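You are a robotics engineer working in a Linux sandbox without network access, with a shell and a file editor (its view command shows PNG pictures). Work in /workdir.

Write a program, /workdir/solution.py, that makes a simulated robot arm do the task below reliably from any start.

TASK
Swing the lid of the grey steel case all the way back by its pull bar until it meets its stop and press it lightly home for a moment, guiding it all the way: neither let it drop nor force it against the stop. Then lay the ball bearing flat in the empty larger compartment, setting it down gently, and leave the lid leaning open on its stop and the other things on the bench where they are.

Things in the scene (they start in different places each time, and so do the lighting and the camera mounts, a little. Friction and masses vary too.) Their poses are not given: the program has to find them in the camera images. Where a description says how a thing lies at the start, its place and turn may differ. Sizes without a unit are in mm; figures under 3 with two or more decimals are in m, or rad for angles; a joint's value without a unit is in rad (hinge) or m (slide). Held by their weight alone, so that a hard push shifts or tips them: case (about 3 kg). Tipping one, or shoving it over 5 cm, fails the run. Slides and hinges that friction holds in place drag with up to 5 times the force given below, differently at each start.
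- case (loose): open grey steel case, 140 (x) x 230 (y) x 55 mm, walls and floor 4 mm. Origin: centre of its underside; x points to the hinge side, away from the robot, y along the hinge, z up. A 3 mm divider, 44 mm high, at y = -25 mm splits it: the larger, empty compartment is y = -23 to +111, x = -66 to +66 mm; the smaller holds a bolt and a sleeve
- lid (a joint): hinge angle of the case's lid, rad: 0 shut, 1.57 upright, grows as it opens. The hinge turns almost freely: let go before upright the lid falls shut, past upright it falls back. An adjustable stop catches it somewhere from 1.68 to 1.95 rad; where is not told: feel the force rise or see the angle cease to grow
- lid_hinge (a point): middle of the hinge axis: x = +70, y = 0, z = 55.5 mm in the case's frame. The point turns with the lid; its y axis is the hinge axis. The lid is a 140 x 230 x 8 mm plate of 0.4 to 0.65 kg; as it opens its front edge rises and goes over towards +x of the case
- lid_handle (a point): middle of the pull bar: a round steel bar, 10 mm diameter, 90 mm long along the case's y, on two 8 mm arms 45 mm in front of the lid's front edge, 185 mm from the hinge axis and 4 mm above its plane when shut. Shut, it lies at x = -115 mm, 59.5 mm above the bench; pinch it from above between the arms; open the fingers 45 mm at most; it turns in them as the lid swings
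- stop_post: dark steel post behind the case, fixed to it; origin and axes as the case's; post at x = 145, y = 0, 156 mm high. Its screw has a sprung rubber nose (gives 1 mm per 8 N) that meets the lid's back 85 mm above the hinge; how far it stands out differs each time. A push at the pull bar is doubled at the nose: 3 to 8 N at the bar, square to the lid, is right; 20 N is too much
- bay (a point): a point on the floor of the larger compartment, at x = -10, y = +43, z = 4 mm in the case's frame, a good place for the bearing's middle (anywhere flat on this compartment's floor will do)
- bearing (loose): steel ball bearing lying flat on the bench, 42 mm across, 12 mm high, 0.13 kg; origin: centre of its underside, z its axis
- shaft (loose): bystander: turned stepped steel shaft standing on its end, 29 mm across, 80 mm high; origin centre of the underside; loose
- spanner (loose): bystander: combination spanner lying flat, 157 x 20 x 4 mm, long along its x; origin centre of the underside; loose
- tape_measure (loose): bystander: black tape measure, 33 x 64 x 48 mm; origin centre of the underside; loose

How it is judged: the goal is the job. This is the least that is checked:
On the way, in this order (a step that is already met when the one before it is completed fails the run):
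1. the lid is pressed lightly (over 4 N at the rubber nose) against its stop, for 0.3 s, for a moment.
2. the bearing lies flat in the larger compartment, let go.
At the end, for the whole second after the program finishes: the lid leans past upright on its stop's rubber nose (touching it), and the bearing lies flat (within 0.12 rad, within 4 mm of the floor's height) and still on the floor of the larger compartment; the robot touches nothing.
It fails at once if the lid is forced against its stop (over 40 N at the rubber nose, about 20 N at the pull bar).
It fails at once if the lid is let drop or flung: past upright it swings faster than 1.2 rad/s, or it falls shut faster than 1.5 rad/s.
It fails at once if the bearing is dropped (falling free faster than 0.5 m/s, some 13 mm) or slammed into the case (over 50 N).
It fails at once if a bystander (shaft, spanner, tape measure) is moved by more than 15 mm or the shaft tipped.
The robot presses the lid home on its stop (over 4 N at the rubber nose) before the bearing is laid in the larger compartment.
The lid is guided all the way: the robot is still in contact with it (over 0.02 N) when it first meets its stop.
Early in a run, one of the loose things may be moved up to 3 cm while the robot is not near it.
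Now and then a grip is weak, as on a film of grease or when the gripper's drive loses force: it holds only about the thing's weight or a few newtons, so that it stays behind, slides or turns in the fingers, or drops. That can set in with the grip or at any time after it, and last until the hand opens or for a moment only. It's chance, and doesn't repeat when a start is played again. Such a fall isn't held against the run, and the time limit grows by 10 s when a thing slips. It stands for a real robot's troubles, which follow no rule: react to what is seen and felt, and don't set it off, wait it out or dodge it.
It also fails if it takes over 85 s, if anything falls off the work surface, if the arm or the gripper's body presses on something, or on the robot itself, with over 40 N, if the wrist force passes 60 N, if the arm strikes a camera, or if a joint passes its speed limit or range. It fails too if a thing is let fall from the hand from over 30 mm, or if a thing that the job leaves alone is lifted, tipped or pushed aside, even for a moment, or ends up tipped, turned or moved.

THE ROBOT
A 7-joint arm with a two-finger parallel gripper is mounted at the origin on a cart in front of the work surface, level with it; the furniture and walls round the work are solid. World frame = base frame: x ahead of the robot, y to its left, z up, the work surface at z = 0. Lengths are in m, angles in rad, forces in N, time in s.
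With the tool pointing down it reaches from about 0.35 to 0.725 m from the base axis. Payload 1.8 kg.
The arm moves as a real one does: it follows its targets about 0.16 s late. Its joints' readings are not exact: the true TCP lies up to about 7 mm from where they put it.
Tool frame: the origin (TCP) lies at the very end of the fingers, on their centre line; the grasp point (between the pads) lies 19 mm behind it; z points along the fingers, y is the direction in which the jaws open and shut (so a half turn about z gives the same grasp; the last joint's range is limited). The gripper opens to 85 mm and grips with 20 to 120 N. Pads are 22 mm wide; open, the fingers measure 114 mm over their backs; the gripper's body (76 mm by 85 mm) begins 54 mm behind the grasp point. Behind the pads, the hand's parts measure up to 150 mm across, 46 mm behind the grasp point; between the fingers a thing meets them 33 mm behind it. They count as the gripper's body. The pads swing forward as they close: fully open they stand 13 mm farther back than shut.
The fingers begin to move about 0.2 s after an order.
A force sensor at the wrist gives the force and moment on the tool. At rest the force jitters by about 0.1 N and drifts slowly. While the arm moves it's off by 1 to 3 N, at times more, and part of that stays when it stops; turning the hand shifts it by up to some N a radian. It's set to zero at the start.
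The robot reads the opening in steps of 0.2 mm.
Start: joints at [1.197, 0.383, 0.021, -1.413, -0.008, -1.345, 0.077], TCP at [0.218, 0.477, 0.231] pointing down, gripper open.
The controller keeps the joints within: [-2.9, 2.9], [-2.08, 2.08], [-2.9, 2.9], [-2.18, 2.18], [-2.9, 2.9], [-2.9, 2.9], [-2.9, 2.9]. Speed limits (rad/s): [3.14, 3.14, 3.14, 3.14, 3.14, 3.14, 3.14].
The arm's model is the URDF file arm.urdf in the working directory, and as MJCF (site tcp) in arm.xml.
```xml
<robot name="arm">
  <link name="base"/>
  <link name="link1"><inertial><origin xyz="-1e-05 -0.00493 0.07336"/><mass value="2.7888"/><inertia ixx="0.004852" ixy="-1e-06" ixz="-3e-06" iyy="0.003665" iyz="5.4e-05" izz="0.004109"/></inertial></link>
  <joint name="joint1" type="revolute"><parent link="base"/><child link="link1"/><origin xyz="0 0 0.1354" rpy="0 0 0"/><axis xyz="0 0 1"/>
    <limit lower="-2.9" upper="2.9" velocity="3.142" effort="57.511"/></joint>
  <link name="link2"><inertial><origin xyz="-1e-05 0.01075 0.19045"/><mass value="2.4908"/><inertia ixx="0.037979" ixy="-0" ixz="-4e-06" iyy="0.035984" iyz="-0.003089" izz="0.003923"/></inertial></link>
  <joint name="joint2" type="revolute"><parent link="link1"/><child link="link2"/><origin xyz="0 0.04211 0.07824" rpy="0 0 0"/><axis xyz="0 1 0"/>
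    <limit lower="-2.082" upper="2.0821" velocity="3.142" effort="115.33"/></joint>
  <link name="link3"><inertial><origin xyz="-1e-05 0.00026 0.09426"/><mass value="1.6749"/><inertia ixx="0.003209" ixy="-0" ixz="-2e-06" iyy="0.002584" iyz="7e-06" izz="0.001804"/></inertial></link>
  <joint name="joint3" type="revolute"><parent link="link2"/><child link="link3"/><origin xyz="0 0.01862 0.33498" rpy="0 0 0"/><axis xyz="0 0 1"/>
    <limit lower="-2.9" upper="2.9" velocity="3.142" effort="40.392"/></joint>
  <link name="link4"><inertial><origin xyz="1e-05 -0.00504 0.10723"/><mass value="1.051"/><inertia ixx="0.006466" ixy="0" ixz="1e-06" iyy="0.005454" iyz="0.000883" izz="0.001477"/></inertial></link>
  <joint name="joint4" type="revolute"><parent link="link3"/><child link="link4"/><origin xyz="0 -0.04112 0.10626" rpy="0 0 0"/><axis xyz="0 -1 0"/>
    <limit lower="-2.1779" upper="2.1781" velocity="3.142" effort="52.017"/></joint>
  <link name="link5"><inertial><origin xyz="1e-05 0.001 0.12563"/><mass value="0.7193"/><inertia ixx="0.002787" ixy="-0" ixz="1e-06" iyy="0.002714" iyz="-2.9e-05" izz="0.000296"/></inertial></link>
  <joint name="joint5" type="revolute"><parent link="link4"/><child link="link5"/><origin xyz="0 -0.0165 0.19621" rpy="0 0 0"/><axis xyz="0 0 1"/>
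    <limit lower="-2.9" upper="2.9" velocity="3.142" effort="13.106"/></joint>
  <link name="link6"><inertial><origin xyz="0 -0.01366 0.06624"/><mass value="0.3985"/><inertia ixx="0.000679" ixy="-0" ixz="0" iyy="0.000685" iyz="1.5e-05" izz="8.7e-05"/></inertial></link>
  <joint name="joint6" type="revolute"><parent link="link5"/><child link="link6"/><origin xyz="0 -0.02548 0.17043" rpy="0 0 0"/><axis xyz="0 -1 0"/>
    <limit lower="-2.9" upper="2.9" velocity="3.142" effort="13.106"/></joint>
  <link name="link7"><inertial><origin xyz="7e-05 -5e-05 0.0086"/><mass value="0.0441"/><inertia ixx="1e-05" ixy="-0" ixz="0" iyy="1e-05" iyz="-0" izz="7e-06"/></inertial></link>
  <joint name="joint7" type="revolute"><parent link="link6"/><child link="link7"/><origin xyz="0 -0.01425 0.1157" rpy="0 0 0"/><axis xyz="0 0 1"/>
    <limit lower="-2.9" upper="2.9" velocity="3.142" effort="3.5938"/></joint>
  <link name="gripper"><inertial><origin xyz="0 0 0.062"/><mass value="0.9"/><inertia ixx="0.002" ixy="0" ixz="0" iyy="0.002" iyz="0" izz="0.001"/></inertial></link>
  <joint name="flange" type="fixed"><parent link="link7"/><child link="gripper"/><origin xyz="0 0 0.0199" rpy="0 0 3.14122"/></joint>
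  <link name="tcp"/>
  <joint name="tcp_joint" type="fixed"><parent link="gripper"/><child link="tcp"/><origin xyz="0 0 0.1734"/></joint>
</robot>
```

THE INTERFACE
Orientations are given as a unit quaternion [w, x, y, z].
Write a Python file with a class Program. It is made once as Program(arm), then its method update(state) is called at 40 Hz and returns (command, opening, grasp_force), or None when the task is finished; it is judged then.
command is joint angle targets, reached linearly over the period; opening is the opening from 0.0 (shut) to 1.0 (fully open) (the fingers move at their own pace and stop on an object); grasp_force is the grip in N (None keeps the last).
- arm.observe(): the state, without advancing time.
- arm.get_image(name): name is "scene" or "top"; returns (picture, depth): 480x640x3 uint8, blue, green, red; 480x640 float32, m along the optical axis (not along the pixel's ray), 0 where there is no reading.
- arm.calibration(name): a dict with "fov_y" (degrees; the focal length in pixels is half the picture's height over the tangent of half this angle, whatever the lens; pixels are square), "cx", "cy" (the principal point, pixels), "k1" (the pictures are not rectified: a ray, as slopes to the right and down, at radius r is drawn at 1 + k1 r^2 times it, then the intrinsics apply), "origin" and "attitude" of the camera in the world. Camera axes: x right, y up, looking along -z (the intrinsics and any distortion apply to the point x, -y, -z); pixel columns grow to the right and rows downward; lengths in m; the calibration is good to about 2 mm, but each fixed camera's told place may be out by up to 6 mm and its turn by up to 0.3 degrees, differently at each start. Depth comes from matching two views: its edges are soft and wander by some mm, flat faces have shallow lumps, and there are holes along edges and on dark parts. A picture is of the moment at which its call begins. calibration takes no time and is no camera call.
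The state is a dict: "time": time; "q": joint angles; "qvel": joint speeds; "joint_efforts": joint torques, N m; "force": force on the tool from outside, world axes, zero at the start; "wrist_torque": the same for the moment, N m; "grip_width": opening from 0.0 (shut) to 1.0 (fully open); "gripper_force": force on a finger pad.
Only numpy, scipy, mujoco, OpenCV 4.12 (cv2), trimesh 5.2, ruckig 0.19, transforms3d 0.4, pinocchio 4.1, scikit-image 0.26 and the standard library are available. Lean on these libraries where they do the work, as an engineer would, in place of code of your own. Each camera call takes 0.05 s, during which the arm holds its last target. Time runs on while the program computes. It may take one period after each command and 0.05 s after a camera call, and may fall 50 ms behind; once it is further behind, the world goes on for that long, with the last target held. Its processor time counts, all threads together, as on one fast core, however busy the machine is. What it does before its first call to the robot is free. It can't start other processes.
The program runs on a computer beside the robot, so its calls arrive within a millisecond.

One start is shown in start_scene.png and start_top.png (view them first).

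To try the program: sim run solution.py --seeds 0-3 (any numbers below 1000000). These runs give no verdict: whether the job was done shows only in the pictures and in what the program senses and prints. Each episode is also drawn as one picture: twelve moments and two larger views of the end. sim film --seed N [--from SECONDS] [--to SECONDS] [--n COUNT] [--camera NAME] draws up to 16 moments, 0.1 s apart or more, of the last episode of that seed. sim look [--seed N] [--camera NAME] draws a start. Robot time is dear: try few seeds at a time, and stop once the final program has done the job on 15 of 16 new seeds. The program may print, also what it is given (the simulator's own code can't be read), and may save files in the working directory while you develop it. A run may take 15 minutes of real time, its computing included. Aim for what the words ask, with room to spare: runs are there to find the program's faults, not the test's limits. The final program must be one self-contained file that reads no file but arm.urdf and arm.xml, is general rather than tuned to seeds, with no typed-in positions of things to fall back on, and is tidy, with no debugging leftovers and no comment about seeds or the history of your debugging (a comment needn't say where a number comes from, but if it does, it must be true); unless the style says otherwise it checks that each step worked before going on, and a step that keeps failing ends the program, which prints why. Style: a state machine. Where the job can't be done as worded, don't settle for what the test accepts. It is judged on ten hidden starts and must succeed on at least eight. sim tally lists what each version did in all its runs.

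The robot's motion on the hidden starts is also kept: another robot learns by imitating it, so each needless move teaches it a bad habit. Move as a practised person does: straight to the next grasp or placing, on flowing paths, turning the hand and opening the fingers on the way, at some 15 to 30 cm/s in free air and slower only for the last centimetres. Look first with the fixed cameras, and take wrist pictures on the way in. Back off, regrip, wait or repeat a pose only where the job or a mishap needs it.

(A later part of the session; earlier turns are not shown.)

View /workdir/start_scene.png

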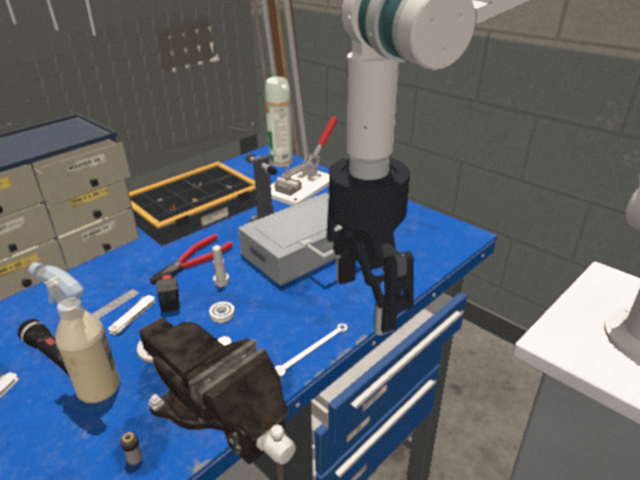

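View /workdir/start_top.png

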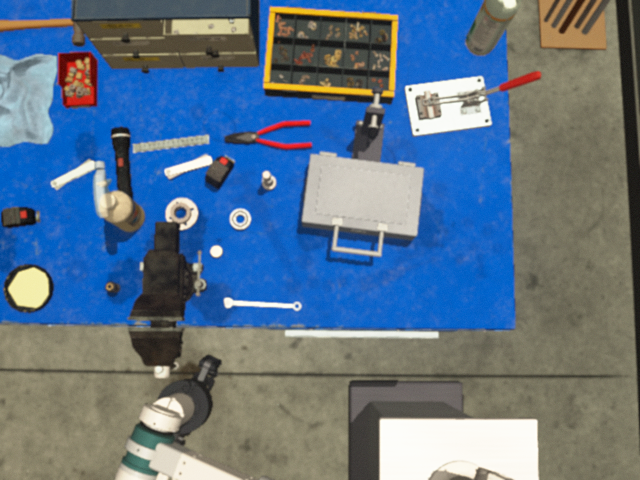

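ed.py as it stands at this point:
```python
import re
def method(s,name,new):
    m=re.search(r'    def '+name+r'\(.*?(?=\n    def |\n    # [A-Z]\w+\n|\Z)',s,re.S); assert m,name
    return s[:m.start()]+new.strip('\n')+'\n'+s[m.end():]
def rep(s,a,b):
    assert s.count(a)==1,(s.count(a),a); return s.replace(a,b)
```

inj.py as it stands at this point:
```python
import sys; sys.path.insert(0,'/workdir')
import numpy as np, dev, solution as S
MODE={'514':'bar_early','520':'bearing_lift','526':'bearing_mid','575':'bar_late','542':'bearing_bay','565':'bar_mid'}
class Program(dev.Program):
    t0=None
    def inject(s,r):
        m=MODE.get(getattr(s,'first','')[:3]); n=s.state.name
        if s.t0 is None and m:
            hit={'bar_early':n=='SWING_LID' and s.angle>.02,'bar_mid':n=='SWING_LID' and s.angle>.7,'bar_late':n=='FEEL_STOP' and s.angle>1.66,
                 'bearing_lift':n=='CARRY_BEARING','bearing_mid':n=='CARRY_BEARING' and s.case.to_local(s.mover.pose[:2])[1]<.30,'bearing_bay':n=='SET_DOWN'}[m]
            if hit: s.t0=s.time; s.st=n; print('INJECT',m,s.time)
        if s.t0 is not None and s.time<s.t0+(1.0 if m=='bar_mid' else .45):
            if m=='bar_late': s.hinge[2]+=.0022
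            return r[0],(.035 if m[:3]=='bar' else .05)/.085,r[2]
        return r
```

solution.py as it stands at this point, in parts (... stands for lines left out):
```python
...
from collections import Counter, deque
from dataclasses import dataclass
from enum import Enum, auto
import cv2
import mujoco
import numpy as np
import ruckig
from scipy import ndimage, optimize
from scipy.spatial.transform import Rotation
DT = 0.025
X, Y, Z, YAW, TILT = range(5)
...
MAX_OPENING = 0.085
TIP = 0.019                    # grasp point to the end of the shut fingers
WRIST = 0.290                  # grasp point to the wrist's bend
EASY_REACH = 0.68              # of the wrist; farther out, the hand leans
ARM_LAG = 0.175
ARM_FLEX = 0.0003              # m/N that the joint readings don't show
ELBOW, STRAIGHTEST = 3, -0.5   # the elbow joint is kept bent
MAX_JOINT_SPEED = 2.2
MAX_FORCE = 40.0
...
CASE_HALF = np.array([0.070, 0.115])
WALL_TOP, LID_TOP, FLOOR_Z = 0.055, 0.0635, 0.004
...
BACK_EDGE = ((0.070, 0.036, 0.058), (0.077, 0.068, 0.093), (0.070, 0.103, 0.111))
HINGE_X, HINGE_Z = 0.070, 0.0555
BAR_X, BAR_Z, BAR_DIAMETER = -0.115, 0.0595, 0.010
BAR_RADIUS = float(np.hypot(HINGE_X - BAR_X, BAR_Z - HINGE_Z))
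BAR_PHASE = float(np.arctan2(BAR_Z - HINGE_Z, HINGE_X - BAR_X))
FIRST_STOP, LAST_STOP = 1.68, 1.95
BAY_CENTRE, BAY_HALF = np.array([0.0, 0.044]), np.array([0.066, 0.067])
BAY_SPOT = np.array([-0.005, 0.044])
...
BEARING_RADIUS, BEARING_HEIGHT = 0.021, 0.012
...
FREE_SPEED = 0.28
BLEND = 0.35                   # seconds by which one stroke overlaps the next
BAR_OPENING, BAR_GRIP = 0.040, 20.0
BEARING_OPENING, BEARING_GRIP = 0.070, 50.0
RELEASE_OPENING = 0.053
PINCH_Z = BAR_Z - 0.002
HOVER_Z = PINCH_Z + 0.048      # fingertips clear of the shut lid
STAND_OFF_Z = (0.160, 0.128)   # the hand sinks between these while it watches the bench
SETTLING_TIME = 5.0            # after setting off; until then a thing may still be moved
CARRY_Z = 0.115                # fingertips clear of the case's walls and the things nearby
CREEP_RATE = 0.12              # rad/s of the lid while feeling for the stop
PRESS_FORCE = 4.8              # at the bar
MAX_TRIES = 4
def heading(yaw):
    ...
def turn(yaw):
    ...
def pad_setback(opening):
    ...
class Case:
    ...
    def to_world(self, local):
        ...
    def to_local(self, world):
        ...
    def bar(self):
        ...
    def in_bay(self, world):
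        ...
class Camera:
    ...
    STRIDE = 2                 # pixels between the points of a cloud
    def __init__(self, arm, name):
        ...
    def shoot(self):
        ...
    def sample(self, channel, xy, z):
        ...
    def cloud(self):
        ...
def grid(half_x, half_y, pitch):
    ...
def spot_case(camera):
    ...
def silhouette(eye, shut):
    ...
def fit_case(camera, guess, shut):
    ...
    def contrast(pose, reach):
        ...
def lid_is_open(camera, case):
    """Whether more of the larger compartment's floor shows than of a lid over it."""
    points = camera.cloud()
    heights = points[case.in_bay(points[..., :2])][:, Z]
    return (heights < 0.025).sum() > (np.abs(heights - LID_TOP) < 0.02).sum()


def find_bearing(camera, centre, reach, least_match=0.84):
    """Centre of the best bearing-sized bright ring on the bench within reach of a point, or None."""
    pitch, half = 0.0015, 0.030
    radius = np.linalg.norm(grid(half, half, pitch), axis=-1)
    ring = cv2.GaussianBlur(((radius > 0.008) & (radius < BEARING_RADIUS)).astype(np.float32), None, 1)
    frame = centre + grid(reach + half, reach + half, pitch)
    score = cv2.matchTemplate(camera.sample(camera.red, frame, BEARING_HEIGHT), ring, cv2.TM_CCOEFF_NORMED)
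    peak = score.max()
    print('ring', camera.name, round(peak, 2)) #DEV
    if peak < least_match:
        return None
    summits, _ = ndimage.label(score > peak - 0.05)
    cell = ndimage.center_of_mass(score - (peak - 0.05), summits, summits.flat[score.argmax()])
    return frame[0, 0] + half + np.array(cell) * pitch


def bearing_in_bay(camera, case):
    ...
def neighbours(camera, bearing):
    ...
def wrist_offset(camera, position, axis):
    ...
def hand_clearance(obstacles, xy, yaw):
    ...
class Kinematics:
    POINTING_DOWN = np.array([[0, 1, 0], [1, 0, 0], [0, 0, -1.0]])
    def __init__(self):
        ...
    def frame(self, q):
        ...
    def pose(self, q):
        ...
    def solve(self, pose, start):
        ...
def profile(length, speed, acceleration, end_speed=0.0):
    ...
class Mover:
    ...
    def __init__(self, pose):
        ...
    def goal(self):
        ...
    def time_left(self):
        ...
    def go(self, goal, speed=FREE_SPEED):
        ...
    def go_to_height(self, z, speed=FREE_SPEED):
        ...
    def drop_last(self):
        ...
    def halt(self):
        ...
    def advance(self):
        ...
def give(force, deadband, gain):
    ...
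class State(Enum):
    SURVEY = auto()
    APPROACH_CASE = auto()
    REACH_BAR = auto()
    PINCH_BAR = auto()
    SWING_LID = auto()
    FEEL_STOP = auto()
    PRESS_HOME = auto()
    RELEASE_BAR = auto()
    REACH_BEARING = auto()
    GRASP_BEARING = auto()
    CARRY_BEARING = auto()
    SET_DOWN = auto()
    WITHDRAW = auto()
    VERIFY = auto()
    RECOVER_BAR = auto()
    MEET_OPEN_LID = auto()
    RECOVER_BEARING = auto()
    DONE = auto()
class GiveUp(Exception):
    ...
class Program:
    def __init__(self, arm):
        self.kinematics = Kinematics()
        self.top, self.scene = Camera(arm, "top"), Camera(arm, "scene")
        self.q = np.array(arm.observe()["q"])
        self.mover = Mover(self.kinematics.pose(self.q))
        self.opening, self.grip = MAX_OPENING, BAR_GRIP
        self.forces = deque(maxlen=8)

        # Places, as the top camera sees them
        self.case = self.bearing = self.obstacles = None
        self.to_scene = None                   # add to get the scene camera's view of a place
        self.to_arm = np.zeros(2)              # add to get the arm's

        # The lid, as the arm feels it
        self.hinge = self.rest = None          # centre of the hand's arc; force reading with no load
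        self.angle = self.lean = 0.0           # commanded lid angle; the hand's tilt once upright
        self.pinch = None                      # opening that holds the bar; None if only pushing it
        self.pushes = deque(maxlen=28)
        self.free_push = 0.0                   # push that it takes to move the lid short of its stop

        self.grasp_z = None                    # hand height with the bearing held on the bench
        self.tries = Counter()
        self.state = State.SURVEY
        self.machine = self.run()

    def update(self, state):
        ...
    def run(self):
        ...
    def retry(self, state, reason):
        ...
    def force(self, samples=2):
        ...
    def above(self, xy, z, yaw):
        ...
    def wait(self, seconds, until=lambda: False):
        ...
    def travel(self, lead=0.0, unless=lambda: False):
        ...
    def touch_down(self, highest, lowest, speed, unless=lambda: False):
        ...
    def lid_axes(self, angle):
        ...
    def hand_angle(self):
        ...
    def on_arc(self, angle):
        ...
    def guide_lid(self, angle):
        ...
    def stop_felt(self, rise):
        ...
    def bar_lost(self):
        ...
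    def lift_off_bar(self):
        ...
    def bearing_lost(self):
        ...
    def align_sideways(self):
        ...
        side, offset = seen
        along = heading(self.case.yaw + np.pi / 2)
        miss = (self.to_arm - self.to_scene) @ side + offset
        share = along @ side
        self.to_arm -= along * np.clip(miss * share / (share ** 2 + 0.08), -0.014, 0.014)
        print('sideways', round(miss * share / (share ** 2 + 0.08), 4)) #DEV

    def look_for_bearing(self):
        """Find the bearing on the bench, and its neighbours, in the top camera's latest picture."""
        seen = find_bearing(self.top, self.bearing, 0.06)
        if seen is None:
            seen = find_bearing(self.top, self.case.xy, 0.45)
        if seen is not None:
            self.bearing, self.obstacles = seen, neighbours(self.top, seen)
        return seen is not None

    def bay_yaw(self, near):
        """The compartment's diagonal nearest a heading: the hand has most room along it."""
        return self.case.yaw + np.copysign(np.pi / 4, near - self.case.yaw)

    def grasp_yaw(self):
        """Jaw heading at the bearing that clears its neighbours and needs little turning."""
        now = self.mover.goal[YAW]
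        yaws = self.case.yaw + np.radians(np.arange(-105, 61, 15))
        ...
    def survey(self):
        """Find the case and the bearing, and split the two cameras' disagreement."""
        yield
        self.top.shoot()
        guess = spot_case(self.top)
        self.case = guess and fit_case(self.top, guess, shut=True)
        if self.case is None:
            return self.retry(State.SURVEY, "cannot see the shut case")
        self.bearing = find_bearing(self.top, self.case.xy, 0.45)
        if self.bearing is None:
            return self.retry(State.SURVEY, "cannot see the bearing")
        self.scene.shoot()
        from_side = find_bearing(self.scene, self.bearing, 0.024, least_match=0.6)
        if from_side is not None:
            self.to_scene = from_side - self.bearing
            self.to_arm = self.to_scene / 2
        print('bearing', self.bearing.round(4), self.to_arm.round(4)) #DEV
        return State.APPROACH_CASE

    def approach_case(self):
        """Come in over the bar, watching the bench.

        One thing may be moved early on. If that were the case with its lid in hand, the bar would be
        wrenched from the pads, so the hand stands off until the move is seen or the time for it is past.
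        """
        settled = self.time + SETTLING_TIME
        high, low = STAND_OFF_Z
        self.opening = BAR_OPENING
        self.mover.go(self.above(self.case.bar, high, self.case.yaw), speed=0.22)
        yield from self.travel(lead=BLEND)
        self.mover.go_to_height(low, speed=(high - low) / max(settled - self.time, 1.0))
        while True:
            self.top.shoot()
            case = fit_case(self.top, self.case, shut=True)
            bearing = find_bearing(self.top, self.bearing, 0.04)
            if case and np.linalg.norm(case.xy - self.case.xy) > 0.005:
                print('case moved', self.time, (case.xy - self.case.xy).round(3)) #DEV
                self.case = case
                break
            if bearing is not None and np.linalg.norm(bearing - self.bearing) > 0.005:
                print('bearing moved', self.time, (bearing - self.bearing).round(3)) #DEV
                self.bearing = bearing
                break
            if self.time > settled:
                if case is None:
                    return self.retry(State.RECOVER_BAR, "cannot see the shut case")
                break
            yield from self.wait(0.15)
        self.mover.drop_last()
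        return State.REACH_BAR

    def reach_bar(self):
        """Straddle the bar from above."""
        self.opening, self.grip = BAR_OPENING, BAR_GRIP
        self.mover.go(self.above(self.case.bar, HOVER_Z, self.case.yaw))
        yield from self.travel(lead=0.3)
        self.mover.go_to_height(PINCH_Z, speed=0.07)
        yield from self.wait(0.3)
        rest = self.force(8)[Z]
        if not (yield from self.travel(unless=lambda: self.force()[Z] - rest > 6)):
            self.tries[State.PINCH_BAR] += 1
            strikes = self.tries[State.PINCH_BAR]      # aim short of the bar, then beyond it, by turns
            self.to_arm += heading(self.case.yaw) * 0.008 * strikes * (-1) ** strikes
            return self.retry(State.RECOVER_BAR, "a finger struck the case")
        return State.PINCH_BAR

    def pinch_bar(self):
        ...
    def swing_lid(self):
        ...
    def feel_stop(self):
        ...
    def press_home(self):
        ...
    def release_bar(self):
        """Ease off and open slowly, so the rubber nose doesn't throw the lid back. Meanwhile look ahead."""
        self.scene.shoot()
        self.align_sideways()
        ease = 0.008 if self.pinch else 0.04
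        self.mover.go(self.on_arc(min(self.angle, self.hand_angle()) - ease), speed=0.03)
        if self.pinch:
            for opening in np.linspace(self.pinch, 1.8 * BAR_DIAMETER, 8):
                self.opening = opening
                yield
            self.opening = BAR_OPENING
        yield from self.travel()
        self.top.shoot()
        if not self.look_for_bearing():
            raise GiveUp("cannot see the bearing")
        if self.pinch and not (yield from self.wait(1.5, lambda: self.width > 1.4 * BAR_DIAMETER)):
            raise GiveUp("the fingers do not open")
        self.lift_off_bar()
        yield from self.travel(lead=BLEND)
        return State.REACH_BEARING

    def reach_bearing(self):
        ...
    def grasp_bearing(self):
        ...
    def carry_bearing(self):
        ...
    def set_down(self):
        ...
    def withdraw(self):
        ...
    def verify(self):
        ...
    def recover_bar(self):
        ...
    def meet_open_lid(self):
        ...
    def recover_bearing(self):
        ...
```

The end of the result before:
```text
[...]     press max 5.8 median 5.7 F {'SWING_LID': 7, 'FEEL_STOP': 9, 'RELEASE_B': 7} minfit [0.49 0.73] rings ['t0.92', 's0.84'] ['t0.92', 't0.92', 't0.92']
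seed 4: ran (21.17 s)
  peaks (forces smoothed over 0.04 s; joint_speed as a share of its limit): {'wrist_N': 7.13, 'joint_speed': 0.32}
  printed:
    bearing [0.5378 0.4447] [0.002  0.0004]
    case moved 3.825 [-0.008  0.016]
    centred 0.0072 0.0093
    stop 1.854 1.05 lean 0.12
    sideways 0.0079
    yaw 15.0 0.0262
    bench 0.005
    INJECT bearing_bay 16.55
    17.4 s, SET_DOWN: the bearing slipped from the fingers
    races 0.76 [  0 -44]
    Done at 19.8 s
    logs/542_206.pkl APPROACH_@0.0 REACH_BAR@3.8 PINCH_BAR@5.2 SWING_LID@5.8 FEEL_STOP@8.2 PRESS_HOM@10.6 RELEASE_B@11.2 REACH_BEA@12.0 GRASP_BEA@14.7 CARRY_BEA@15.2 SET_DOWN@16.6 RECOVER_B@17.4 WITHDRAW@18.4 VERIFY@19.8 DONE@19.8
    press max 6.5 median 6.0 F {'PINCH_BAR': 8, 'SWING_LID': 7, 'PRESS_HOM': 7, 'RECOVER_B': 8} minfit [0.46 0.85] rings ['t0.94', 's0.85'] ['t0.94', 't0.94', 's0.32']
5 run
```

```bash
cd /workdir; python - <<'E'
from ed import *
s=open('solution.py').read()
s=rep(s,"least_match=0.84","least_match=0.81")
s=rep(s,"""            self.tries[State.PINCH_BAR] += 1
            strikes = self.tries[State.PINCH_BAR]      # aim short of the bar, then beyond it, by turns
            self.to_arm += heading(self.case.yaw) * 0.008 * strikes * (-1) ** strikes
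""","""            self.strikes += 1                  # aim nearer, then farther, by turns
            self.to_arm += heading(self.case.yaw) * 0.009 * self.strikes * (-1) ** self.strikes
""")
s=rep(s,"        self.tries = Counter()\n","        self.strikes = 0                       # times a finger has come down on the lid or bar\n        self.tries = Counter()\n")
s=method(s,'look_for_bearing','''
    def look_for_bearing(self):
        """Update the bearing's place on the bench, and its neighbours. False if it isn't seen there."""
        self.top.shoot()
        seen = find_bearing(self.top, self.bearing, 0.06)
        if seen is None:
            seen = find_bearing(self.top, self.case.xy, 0.45)
        if seen is not None:
            self.bearing = seen
        self.obstacles = neighbours(self.top, self.bearing)
        return seen is not None
''')
s=rep(s,"""        self.top.shoot()
        if not self.look_for_bearing():
            raise GiveUp("cannot see the bearing")
""","""        if not self.look_for_bearing():
            print("The bearing is hidden; going by where it was last seen")
""")
open('solution.py','w').write(s)
s=open('inj.py').read()
s=s.replace("'514':'bar_early','520':'bearing_lift','526':'bearing_mid','575':'bar_late','542':'bearing_bay','565':'bar_mid'","'515':'bar_early','520':'bar_mid','526':'strike'")
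s=s.replace("        if s.t0 is None and m:","        if m=='strike':\n            if s.t0 is None and n=='APPROACH_CASE': s.t0=0; s.to_arm+=S.heading(s.case.yaw)*.024\n            return r\n        if s.t0 is None and m:")
open('inj.py','w').write(s)
E
rm logs/*; sim run inj.py --seeds 0-2 | grep -v drawn; sed -n '/^class Program/,$p' solution.py
```

```text
seed 0: ran (24.37 s)
  peaks (forces smoothed over 0.04 s; joint_speed as a share of its limit): {'wrist_N': 6.99, 'joint_speed': 0.22}
  printed:
    bearing [0.5383 0.309 ] [-0.0058 -0.0001]
    case moved 3.225 [0.01  0.013]
    centred 0.0055 0.0093
    INJECT bar_early 5.45
    6.3 s, SWING_LID: the bar slipped from the fingers
    centred 0.0005 0.0093
    stop 1.867 0.28 lean 0.0
    sideways 0.0016
    yaw 45.0 0.03
    bench 0.0043
    floor -0.0014
    races 0.83 [-1 -1]
    Done at 23.0 s
    logs/515_107.pkl APPROACH_@0.0 REACH_BAR@3.2 PINCH_BAR@4.6 SWING_LID@5.2 RECOVER_B@6.3 REACH_BAR@6.6 PINCH_BAR@8.1 SWING_LID@8.8 FEEL_STOP@11.2 PRESS_HOM@13.6 RELEASE_B@14.2 REACH_BEA@15.0 GRASP_BEA@17.7 CARRY_BEA@18.2 SET_DOWN@19.4 WITHDRAW@21.3 VERIFY@23.0 DONE@23.0
    press max 5.2 median 4.9 F {'PRESS_HOM': 8, 'RELEASE_B': 7, 'GRASP_BEA': 9} minfit [0.62 0.73] rings ['t0.92', 's0.80'] ['t0.92', 't0.92', 't0.93']
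seed 1: ran (20.9 s)
  peaks (forces smoothed over 0.04 s; joint_speed as a share of its limit): {'wrist_N': 7.09, 'joint_speed': 0.44}
  printed:
    bearing [0.518  0.3631] [ 0.0009 -0.0008]
    case moved 3.75 [-0.008 -0.018]
    centred 0.0047 0.0093
    INJECT bar_mid 6.85
    stop 1.768 0.17 lean 0.0
    sideways 0.0129
    yaw -45.0 0.0401
    bench 0.0047
    floor -0.0018
    races 0.76 [4 2]
    Done at 19.6 s
    logs/520_142.pkl APPROACH_@0.0 REACH_BAR@3.8 PINCH_BAR@5.1 SWING_LID@5.8 FEEL_STOP@8.2 PRESS_HOM@9.7 RELEASE_B@10.3 REACH_BEA@11.2 GRASP_BEA@13.8 CARRY_BEA@14.3 SET_DOWN@15.9 WITHDRAW@17.9 VERIFY@19.5 DONE@19.6
    press max 6.4 median 5.9 F {'PINCH_BAR': 8, 'SWING_LID': 8} minfit [0.51 0.82] rings ['t0.93', 's0.80'] ['t0.93', 't0.93', 't0.93']
seed 2: ran (4.65 s)
  peaks (forces smoothed over 0.04 s; joint_speed as a share of its limit): {'wrist_N': 46.2, 'joint_speed': 0.26}
  printed:
    bearing [0.5412 0.4197] [-0.0075  0.0048]
    bearing moved 2.15 [0.009 0.027]
    3.2 s, REACH_BAR: a finger struck the case
    logs/526_74.pkl APPROACH_@0.0 REACH_BAR@2.1 RECOVER_B@3.2
    F {'RECOVER_B': 37} minfit [0.79 1.  ] rings ['t0.91', 's0.78'] ['t0.91', 's0.78', 't0.92']
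    Stopped in RECOVER_BAR at 3.4 s: the hand is caught on something
    logs/526_74.pkl APPROACH_@0.0 REACH_BAR@2.1 RECOVER_B@3.2
    F {'RECOVER_B': 44} minfit [0.79 1.  ] rings ['t0.91', 's0.78'] ['t0.91', 's0.78', 't0.92']
3 run
class Program:
    def __init__(self, arm):
        self.kinematics = Kinematics()
        self.top, self.scene = Camera(arm, "top"), Camera(arm, "scene")
        self.q = np.array(arm.observe()["q"])
        self.mover = Mover(self.kinematics.pose(self.q))
        self.opening, self.grip = MAX_OPENING, BAR_GRIP
        self.forces = deque(maxlen=8)

        # Places, as the top camera sees them
        self.case = self.bearing = self.obstacles = None
        self.to_scene = None                   # add to get the scene camera's view of a place
        self.to_arm = np.zeros(2)              # add to get the arm's

        # The lid, as the arm feels it
        self.hinge = self.rest = None          # centre of the hand's arc; force reading with no load
        self.angle = self.lean = 0.0           # commanded lid angle; the hand's tilt once upright
        self.pinch = None                      # opening that holds the bar; None if only pushing it
        self.pushes = deque(maxlen=28)
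        self.free_push = 0.0                   # push that it takes to move the lid short of its stop

        self.grasp_z = None                    # hand height with the bearing held on the bench
        self.strikes = 0                       # times a finger has come down on the lid or bar
        self.tries = Counter()
        self.state = State.SURVEY
        self.machine = self.run()

    def update(self, state):
        self.time = state["time"]
        self.joints = state["q"]
        self.hand = self.kinematics.pose(self.joints)
        self.width = state["grip_width"] * MAX_OPENING
        self.pad_force = state["gripper_force"]
        self.forces.append(np.array(state["force"]))
        try:
            if np.linalg.norm(self.force()) > MAX_FORCE:
                raise GiveUp("the hand is caught on something")
            next(self.machine)
        except StopIteration:
            return None
        except GiveUp as reason:
            print(f"Stopped in {self.state.name} at {self.time:.1f} s: {reason}")
            return None
        self.mover.advance()
        self.q = self.kinematics.solve(self.mover.pose, self.q)
        return self.q, self.opening / MAX_OPENING, self.grip

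    def run(self):
        handlers = {
            State.SURVEY: self.survey,
            State.APPROACH_CASE: self.approach_case,
            State.REACH_BAR: self.reach_bar,
            State.PINCH_BAR: self.pinch_bar,
            State.SWING_LID: self.swing_lid,
            State.FEEL_STOP: self.feel_stop,
            State.PRESS_HOME: self.press_home,
            State.RELEASE_BAR: self.release_bar,
            State.REACH_BEARING: self.reach_bearing,
            State.GRASP_BEARING: self.grasp_bearing,
            State.CARRY_BEARING: self.carry_bearing,
            State.SET_DOWN: self.set_down,
            State.WITHDRAW: self.withdraw,
            State.VERIFY: self.verify,
            State.RECOVER_BAR: self.recover_bar,
            State.MEET_OPEN_LID: self.meet_open_lid,
            State.RECOVER_BEARING: self.recover_bearing,
        }
        while self.state is not State.DONE:
            self.state = yield from handlers[self.state]()
        print(f"Done at {self.time:.1f} s")

    # General helpers

    def retry(self, state, reason):
        """Note a mishap and name the state that deals with it, unless it keeps happening."""
        self.tries[state] += 1
        if self.tries[state] >= MAX_TRIES:
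            raise GiveUp(f"{reason} (try {self.tries[state]})")
        print(f"{self.time:.1f} s, {self.state.name}: {reason}")
        return state

    def force(self, samples=2):
        return np.mean(list(self.forces)[-samples:], axis=0)

    def above(self, xy, z, yaw):
        """Hand pose, fingers down, at a place seen by the top camera."""
        return np.r_[xy + self.to_arm, z, yaw, 0.0]

    def wait(self, seconds, until=lambda: False):
        """Let time pass; True as soon as `until` holds."""
        for _ in range(round(seconds / DT)):
            if until():
                return True
            yield
        return False

    def travel(self, lead=0.0, unless=lambda: False):
        """Run until the strokes have `lead` seconds left; False if `unless` cut in first."""
        while self.mover.time_left > lead:
            if unless():
                return False
            yield
        return True

    def touch_down(self, highest, lowest, speed, unless=lambda: False):
        """Finish the strokes under way and creep on down. Returns the height of contact, or None.

        Between `highest` and `lowest` a light touch counts; above, only firm resistance does.
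        """
        rest = self.force(8)[Z]
        lifts = deque([rest] * 14, maxlen=14)
        height = None
        while self.mover.pose[Z] > lowest and not unless():
            lifts.append(self.force()[Z])
            if lifts[-1] - rest > 9.0 or (self.hand[Z] < highest and lifts[-1] - np.median(lifts) > 2.5):
                height = self.hand[Z]
                break
            self.mover.pose[Z] -= speed * DT
            yield
        self.mover.halt()
        return height

    def lid_axes(self, angle):
        """Unit vectors from the hinge to the bar, and along the bar's way as the lid opens."""
        c, s = heading(angle + BAR_PHASE)
        back = heading(self.case.yaw)
        return np.r_[-c * back, s], np.r_[s * back, c]

    def hand_angle(self):
        """The lid's angle, going by where the hand is."""
        spoke = self.hand[:3] - self.hinge
        return np.arctan2(spoke[Z], -spoke[:2] @ heading(self.case.yaw)) - BAR_PHASE

    def on_arc(self, angle):
        """Hand pose at a lid angle. While the lid's weight hangs on it, the bar rolls down the pads."""
        rolled = 0.4 * BAR_DIAMETER * np.clip(angle, 0, 1.25)
        tilt = self.lean * np.sin(np.clip(angle, 0, np.pi / 2)) ** 2
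        return np.r_[self.hinge + BAR_RADIUS * self.lid_axes(angle)[0] + [0, 0, rolled], self.case.yaw, tilt]

    def guide_lid(self, angle):
        """Command the hand to a lid angle, shifting the arc to relieve the forces that don't turn the lid.

        Returns the size of those forces.
        """
        radial, forward = self.lid_axes(self.hand_angle())
        load = self.force() - self.rest
        self.pushes.append(-load @ forward)
        across = np.array([radial, np.cross(radial, forward)])
        if self.pinch is not None:
            self.hinge += give(across @ load, 2.0, 0.0012) @ across
            self.opening = self.pinch if self.pad_force > 0.25 * BAR_GRIP else 0.0
        self.angle = angle
        self.mover.pose = self.on_arc(angle)
        return np.linalg.norm(across @ load)

    def stop_felt(self, rise):
        """Whether the push on the bar has just risen by so much over its earlier level."""
        self.free_push = np.median(list(self.pushes)[:12])
        return self.pushes[-1] - self.free_push > rise

    def bar_lost(self):
        return self.pinch is not None and self.width < 0.4 * BAR_DIAMETER

    def lift_off_bar(self):
        """Start to draw the fingers back along their own line."""
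        tilt = self.mover.goal[TILT]
        back = np.r_[-np.sin(tilt) * heading(self.case.yaw), np.cos(tilt), 0, 0]
        self.mover.go(self.mover.goal + 0.06 * back)

    # Helpers for the bearing

    def bearing_lost(self):
        return self.width < 1.5 * BEARING_RADIUS

    def align_sideways(self):
        """The pinch has tied cameras to arm across the bar; do so along it by where the wrist is seen."""
        position, axes = self.kinematics.frame(self.joints)
        seen = wrist_offset(self.scene, position, axes[:, Z])
        if seen is None or self.to_scene is None:
            return
        side, offset = seen
        along = heading(self.case.yaw + np.pi / 2)
        miss = (self.to_arm - self.to_scene) @ side + offset
        share = along @ side
        self.to_arm -= along * np.clip(miss * share / (share ** 2 + 0.08), -0.014, 0.014)
        print('sideways', round(miss * share / (share ** 2 + 0.08), 4)) #DEV

    def look_for_bearing(self):
        """Update the bearing's place on the bench, and its neighbours. False if it isn't seen there."""
        self.top.shoot()
        seen = find_bearing(self.top, self.bearing, 0.06)
        if seen is None:
            seen = find_bearing(self.top, self.case.xy, 0.45)
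        if seen is not None:
            self.bearing = seen
        self.obstacles = neighbours(self.top, self.bearing)
        return seen is not None

    def bay_yaw(self, near):
        """The compartment's diagonal nearest a heading: the hand has most room along it."""
        return self.case.yaw + np.copysign(np.pi / 4, near - self.case.yaw)

    def grasp_yaw(self):
        """Jaw heading at the bearing that clears its neighbours and needs little turning."""
        now = self.mover.goal[YAW]
        yaws = self.case.yaw + np.radians(np.arange(-105, 61, 15))
        gaps = np.array([hand_clearance(self.obstacles, self.bearing, yaw) for yaw in yaws])
        turning = np.abs(yaws - now) + 1.5 * np.abs(yaws - self.bay_yaw(yaws))
        best = np.argmax(np.minimum(gaps, 0.025) - 0.004 * turning)
        print('yaw', np.degrees(yaws[best] - self.case.yaw).round(), gaps[best].round(4)) #DEV
        return yaws[best]

    # States

    def survey(self):
        """Find the case and the bearing, and split the two cameras' disagreement."""
        yield
        self.top.shoot()
        guess = spot_case(self.top)
        self.case = guess and fit_case(self.top, guess, shut=True)
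        if self.case is None:
            return self.retry(State.SURVEY, "cannot see the shut case")
        self.bearing = find_bearing(self.top, self.case.xy, 0.45)
        if self.bearing is None:
            return self.retry(State.SURVEY, "cannot see the bearing")
        self.scene.shoot()
        from_side = find_bearing(self.scene, self.bearing, 0.024, least_match=0.6)
        if from_side is not None:
            self.to_scene = from_side - self.bearing
            self.to_arm = self.to_scene / 2
        print('bearing', self.bearing.round(4), self.to_arm.round(4)) #DEV
        return State.APPROACH_CASE

    def approach_case(self):
        """Come in over the bar, watching the bench.

        One thing may be moved early on. If that were the case with its lid in hand, the bar would be
        wrenched from the pads, so the hand stands off until the move is seen or the time for it is past.
        """
        settled = self.time + SETTLING_TIME
        high, low = STAND_OFF_Z
        self.opening = BAR_OPENING
        self.mover.go(self.above(self.case.bar, high, self.case.yaw), speed=0.22)
        yield from self.travel(lead=BLEND)
        self.mover.go_to_height(low, speed=(high - low) / max(settled - self.time, 1.0))
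        while True:
            self.top.shoot()
            case = fit_case(self.top, self.case, shut=True)
            bearing = find_bearing(self.top, self.bearing, 0.04)
            if case and np.linalg.norm(case.xy - self.case.xy) > 0.005:
                print('case moved', self.time, (case.xy - self.case.xy).round(3)) #DEV
                self.case = case
                break
            if bearing is not None and np.linalg.norm(bearing - self.bearing) > 0.005:
                print('bearing moved', self.time, (bearing - self.bearing).round(3)) #DEV
                self.bearing = bearing
                break
            if self.time > settled:
                if case is None:
                    return self.retry(State.RECOVER_BAR, "cannot see the shut case")
                break
            yield from self.wait(0.15)
        self.mover.drop_last()
        return State.REACH_BAR

    def reach_bar(self):
        """Straddle the bar from above."""
        self.opening, self.grip = BAR_OPENING, BAR_GRIP
        self.mover.go(self.above(self.case.bar, HOVER_Z, self.case.yaw))
        yield from self.travel(lead=0.3)
        self.mover.go_to_height(PINCH_Z, speed=0.07)
        yield from self.wait(0.3)
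        rest = self.force(8)[Z]
        if not (yield from self.travel(unless=lambda: self.force()[Z] - rest > 6)):
            self.strikes += 1                  # aim nearer, then farther, by turns
            self.to_arm += heading(self.case.yaw) * 0.009 * self.strikes * (-1) ** self.strikes
            return self.retry(State.RECOVER_BAR, "a finger struck the case")
        return State.PINCH_BAR

    def pinch_bar(self):
        """Close on the bar, letting it centre the hand. That places the hinge in the arm's frame."""
        self.rest = self.force(6)
        for _ in range(round(1.2 / DT)):
            self.opening = max(self.opening - 0.07 * DT, BAR_DIAMETER - 0.0015)
            if self.pad_force > 0.6 * BAR_GRIP and self.width < BAR_DIAMETER + 0.002:
                break
            yield
        if self.pad_force < 0.2 or self.width > BAR_DIAMETER + 0.003:
            return self.retry(State.RECOVER_BAR, "the bar is not between the pads")
        self.pinch = min(self.width - 0.0002, BAR_DIAMETER - 0.0008)
        jaw = heading(self.case.yaw)
        deflection = self.hand[:2] - self.mover.pose[:2] + ARM_FLEX * (self.force() - self.rest)[:2]
        centring = jaw * (deflection @ jaw)
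        print('centred', round(centring @ jaw, 4), round(self.width, 4)) #DEV
        self.to_arm += centring
        self.hinge = self.mover.pose[:3] + np.r_[centring, 0] - BAR_RADIUS * self.lid_axes(0)[0]
        farthest = np.linalg.norm((self.hinge + BAR_RADIUS * self.lid_axes(LAST_STOP)[0])[:2])
        self.lean = np.clip((farthest - EASY_REACH) / WRIST, 0, 0.45)
        return State.SWING_LID

    def swing_lid(self):
        """Carry the bar round the hinge, more slowly if it binds, to a creep short of the earliest stop."""
        angles = profile(FIRST_STOP - 0.07, 0.9, 2.0, end_speed=CREEP_RATE)
        progress, deadline = 0.0, self.time + 12
        while progress < len(angles) - 1:
            strain = self.guide_lid(np.interp(progress, range(len(angles)), angles))
            progress += np.interp(strain, [5, 14], [1, 0])
            yield
            if self.bar_lost():
                return self.retry(State.RECOVER_BAR, "the bar slipped from the fingers")
            if self.angle > FIRST_STOP - 0.25 and self.stop_felt(6.0):
                return State.PRESS_HOME
            if self.time > deadline or self.pushes[-1] > 25:
                raise GiveUp("the lid binds")
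        return State.FEEL_STOP

    def feel_stop(self):
        """Creep on until the push on the bar rises."""
        while self.angle < LAST_STOP + 0.2:
            self.guide_lid(self.angle + CREEP_RATE * DT)
            yield
            if self.bar_lost():
                return self.retry(State.RECOVER_BAR, "the bar slipped from the fingers")
            if self.stop_felt(2.2):
                self.angle -= CREEP_RATE * ARM_LAG / 3     # the lagging arm has yet to make this push
                return State.PRESS_HOME
        raise GiveUp("felt no stop")

    def press_home(self):
        """Hold a light press while the lid stands still against its stop."""
        print('stop', round(self.hand_angle(), 3), round(self.free_push, 2), 'lean', round(self.lean, 2)) #DEV
        pressed = deque(maxlen=round(0.6 / DT))
        for tick in range(round(4 / DT)):
            push = np.mean(list(self.pushes)[-2:]) - self.free_push
            self.guide_lid(self.angle + give(PRESS_FORCE - push, 0.5, 0.0015) / BAR_RADIUS)
            yield
            if self.bar_lost():
                return self.retry(State.RECOVER_BAR, "the bar slipped from the fingers")
            if push < 1.0 and tick * DT > ARM_LAG:
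                return State.FEEL_STOP
            if push < PRESS_FORCE - 1.4:
                pressed.clear()
            pressed.append(self.hand_angle())
            if len(pressed) == pressed.maxlen and np.ptp(pressed) < 0.015:
                return State.RELEASE_BAR
        raise GiveUp("could not hold a light press on the stop")

    def release_bar(self):
        """Ease off and open slowly, so the rubber nose doesn't throw the lid back. Meanwhile look ahead."""
        self.scene.shoot()
        self.align_sideways()
        ease = 0.008 if self.pinch else 0.04
        self.mover.go(self.on_arc(min(self.angle, self.hand_angle()) - ease), speed=0.03)
        if self.pinch:
            for opening in np.linspace(self.pinch, 1.8 * BAR_DIAMETER, 8):
                self.opening = opening
                yield
            self.opening = BAR_OPENING
        yield from self.travel()
        if not self.look_for_bearing():
            print("The bearing is hidden; going by where it was last seen")
        if self.pinch and not (yield from self.wait(1.5, lambda: self.width > 1.4 * BAR_DIAMETER)):
            raise GiveUp("the fingers do not open")
        self.lift_off_bar()
        yield from self.travel(lead=BLEND)
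        return State.REACH_BEARING

    def reach_bearing(self):
        """Cross to the bearing and feel for the bench on both sides of it."""
        yaw = self.grasp_yaw()
        start, tip = self.mover.goal[Z], TIP - pad_setback(BEARING_OPENING)
        from_lid = start > 2 * CARRY_Z
        inward = min(1.0, EASY_REACH / np.linalg.norm(self.bearing)) if from_lid else 1.0
        self.mover.go(self.above(inward * self.bearing, start, yaw))       # up high the reach is shorter
        yield from self.wait(BLEND if from_lid else 0)
        self.opening = BEARING_OPENING
        yield from self.travel(lead=0.7 if from_lid else 0.15)
        self.mover.go_to_height(tip + 0.014)
        yield from self.wait(0.2)
        self.mover.go(self.above(self.bearing, tip + 0.014, yaw))
        yield from self.travel(lead=0.2)
        height = yield from self.touch_down(tip + 0.010, tip - 0.015, 0.018)
        if height is None or height > tip + 0.010:
            return self.retry(State.RECOVER_BEARING, "the fingers did not come down beside the bearing")
        print('bench', round(height - tip, 4)) #DEV
        self.grasp_z = height + pad_setback(BEARING_OPENING) - pad_setback(2 * BEARING_RADIUS) + 0.002
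        return State.GRASP_BEARING

    def grasp_bearing(self):
        """Close, rising so that the pads swing forward just clear of the bench. Meanwhile check the case."""
        self.mover.pose[Z] = self.hand[Z]
        self.mover.go_to_height(self.grasp_z + 0.002)      # joint friction holds the hand a little short
        yield from self.wait(0.1)
        self.opening, self.grip = 0.0, BEARING_GRIP
        yield from self.travel()
        self.top.shoot()
        self.case = fit_case(self.top, self.case, shut=False) or self.case
        if not lid_is_open(self.top, self.case):
            raise GiveUp("the lid has not stayed open")
        yield from self.wait(0.7, lambda: self.pad_force > 0.6 * BEARING_GRIP)
        if not -0.008 < self.width - 2 * BEARING_RADIUS < 0.004:
            return self.retry(State.RECOVER_BEARING, "the bearing is not between the pads")
        return State.CARRY_BEARING

    def carry_bearing(self):
        """Lift the bearing over the case's wall, going round the open lid's edge if that is in the way."""
        yaw = self.mover.goal[YAW]
        route = [np.r_[self.mover.goal[:2], CARRY_Z, yaw, 0.0]]
        x, y = self.case.to_local(self.bearing)
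        if x > 0.015:
            route.append(self.above(self.case.to_world([0.0, min(y, 0.15 + 0.3 * x)]), CARRY_Z, yaw))
        route.append(self.above(self.case.to_world(BAY_SPOT), CARRY_Z, self.bay_yaw(yaw)))
        for goal in route:
            self.mover.go(goal, speed=0.24)
            if not (yield from self.travel(BLEND, unless=self.bearing_lost)):
                return self.retry(State.RECOVER_BEARING, "the bearing slipped from the fingers")
        return State.SET_DOWN

    def set_down(self):
        """Lower the bearing until the floor carries it, and let go."""
        floor = self.grasp_z + FLOOR_Z
        self.mover.go_to_height(floor + 0.009, speed=0.16)
        yield from self.travel(0.3, unless=self.bearing_lost)
        height = yield from self.touch_down(floor + 0.004, floor - 0.014, 0.012, unless=self.bearing_lost)
        if self.bearing_lost():
            return self.retry(State.RECOVER_BEARING, "the bearing slipped from the fingers")
        if height is None:
            raise GiveUp("felt no floor under the bearing")
        print('floor', round(height - floor, 4)) #DEV
        self.mover.pose[Z] = height
        self.opening = RELEASE_OPENING
        if not (yield from self.wait(1.5, lambda: self.width > 2 * BEARING_RADIUS + 0.002)):
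            raise GiveUp("the fingers do not open")
        return State.WITHDRAW

    def withdraw(self):
        """Rise and draw back, out of the top camera's view of the compartment."""
        self.mover.go_to_height(CARRY_Z + 0.02)
        yield from self.travel(lead=BLEND)
        self.mover.go(self.above(self.case.to_world([-0.08, -0.06]), CARRY_Z + 0.02, self.mover.goal[YAW]))
        yield from self.travel()
        yield from self.wait(ARM_LAG)
        return State.VERIFY

    def verify(self):
        """See that the lid is open and the bearing lies in the compartment; else fetch it again."""
        yield
        self.top.shoot()
        self.case = fit_case(self.top, self.case, shut=False) or self.case
        if not lid_is_open(self.top, self.case):
            raise GiveUp("the lid has not stayed open")
        if bearing_in_bay(self.top, self.case):
            return State.DONE
        if self.look_for_bearing() and (np.abs(self.case.to_local(self.bearing)) > CASE_HALF).any():
            return self.retry(State.REACH_BEARING, "the bearing is on the bench")
        return self.retry(State.VERIFY, "cannot see the bearing lying flat in the compartment or on the bench")

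    def recover_bar(self):
        """Let go and see where the lid has ended up."""
        self.mover.halt()
        self.opening, self.pinch = BAR_OPENING, None
        near_upright = self.angle > 1.2
        yield from self.wait(1.0 if near_upright else 0.3)
        self.top.shoot()
        if near_upright and lid_is_open(self.top, self.case):
            return State.MEET_OPEN_LID
        case = fit_case(self.top, self.case, shut=True)
        self.angle = 0.0
        self.mover.go_to_height(max(self.mover.pose[Z], HOVER_Z))
        yield from self.travel(lead=0.15)
        if case is None:
            return self.retry(State.RECOVER_BAR, "cannot see the shut case")
        self.case = case
        return State.REACH_BAR

    def meet_open_lid(self):
        """The lid has fallen open: come down in front of the bar, to press it home with shut fingers."""
        self.lift_off_bar()
        yield from self.travel(lead=BLEND)
        self.opening, self.angle = 0.0, FIRST_STOP - 0.18
        self.hinge[Z] = HINGE_Z
        front = self.on_arc(self.angle)
        self.mover.go(np.r_[front[:2], self.mover.goal[Z], front[3:]])
        yield from self.travel(lead=0.15)
        self.mover.go(front, speed=0.1)
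        yield from self.travel()
        self.rest = self.force(8)
        self.pushes.extend([0.0] * self.pushes.maxlen)
        return State.FEEL_STOP

    def recover_bearing(self):
        """Rise empty-handed. If the bearing has stayed behind go straight back, else look from above."""
        self.mover.halt()
        self.opening = RELEASE_OPENING if self.case.in_bay(self.hand[:2]) else BEARING_OPENING
        yield from self.wait(0.3)
        self.mover.go_to_height(CARRY_Z)
        yield from self.travel()
        if self.to_scene is None:
            return State.WITHDRAW
        self.scene.shoot()
        seen = find_bearing(self.scene, self.bearing + self.to_scene, 0.03, least_match=0.68)
        if seen is None:
            return State.WITHDRAW
        self.bearing = seen - self.to_scene
        return State.REACH_BEARING
```

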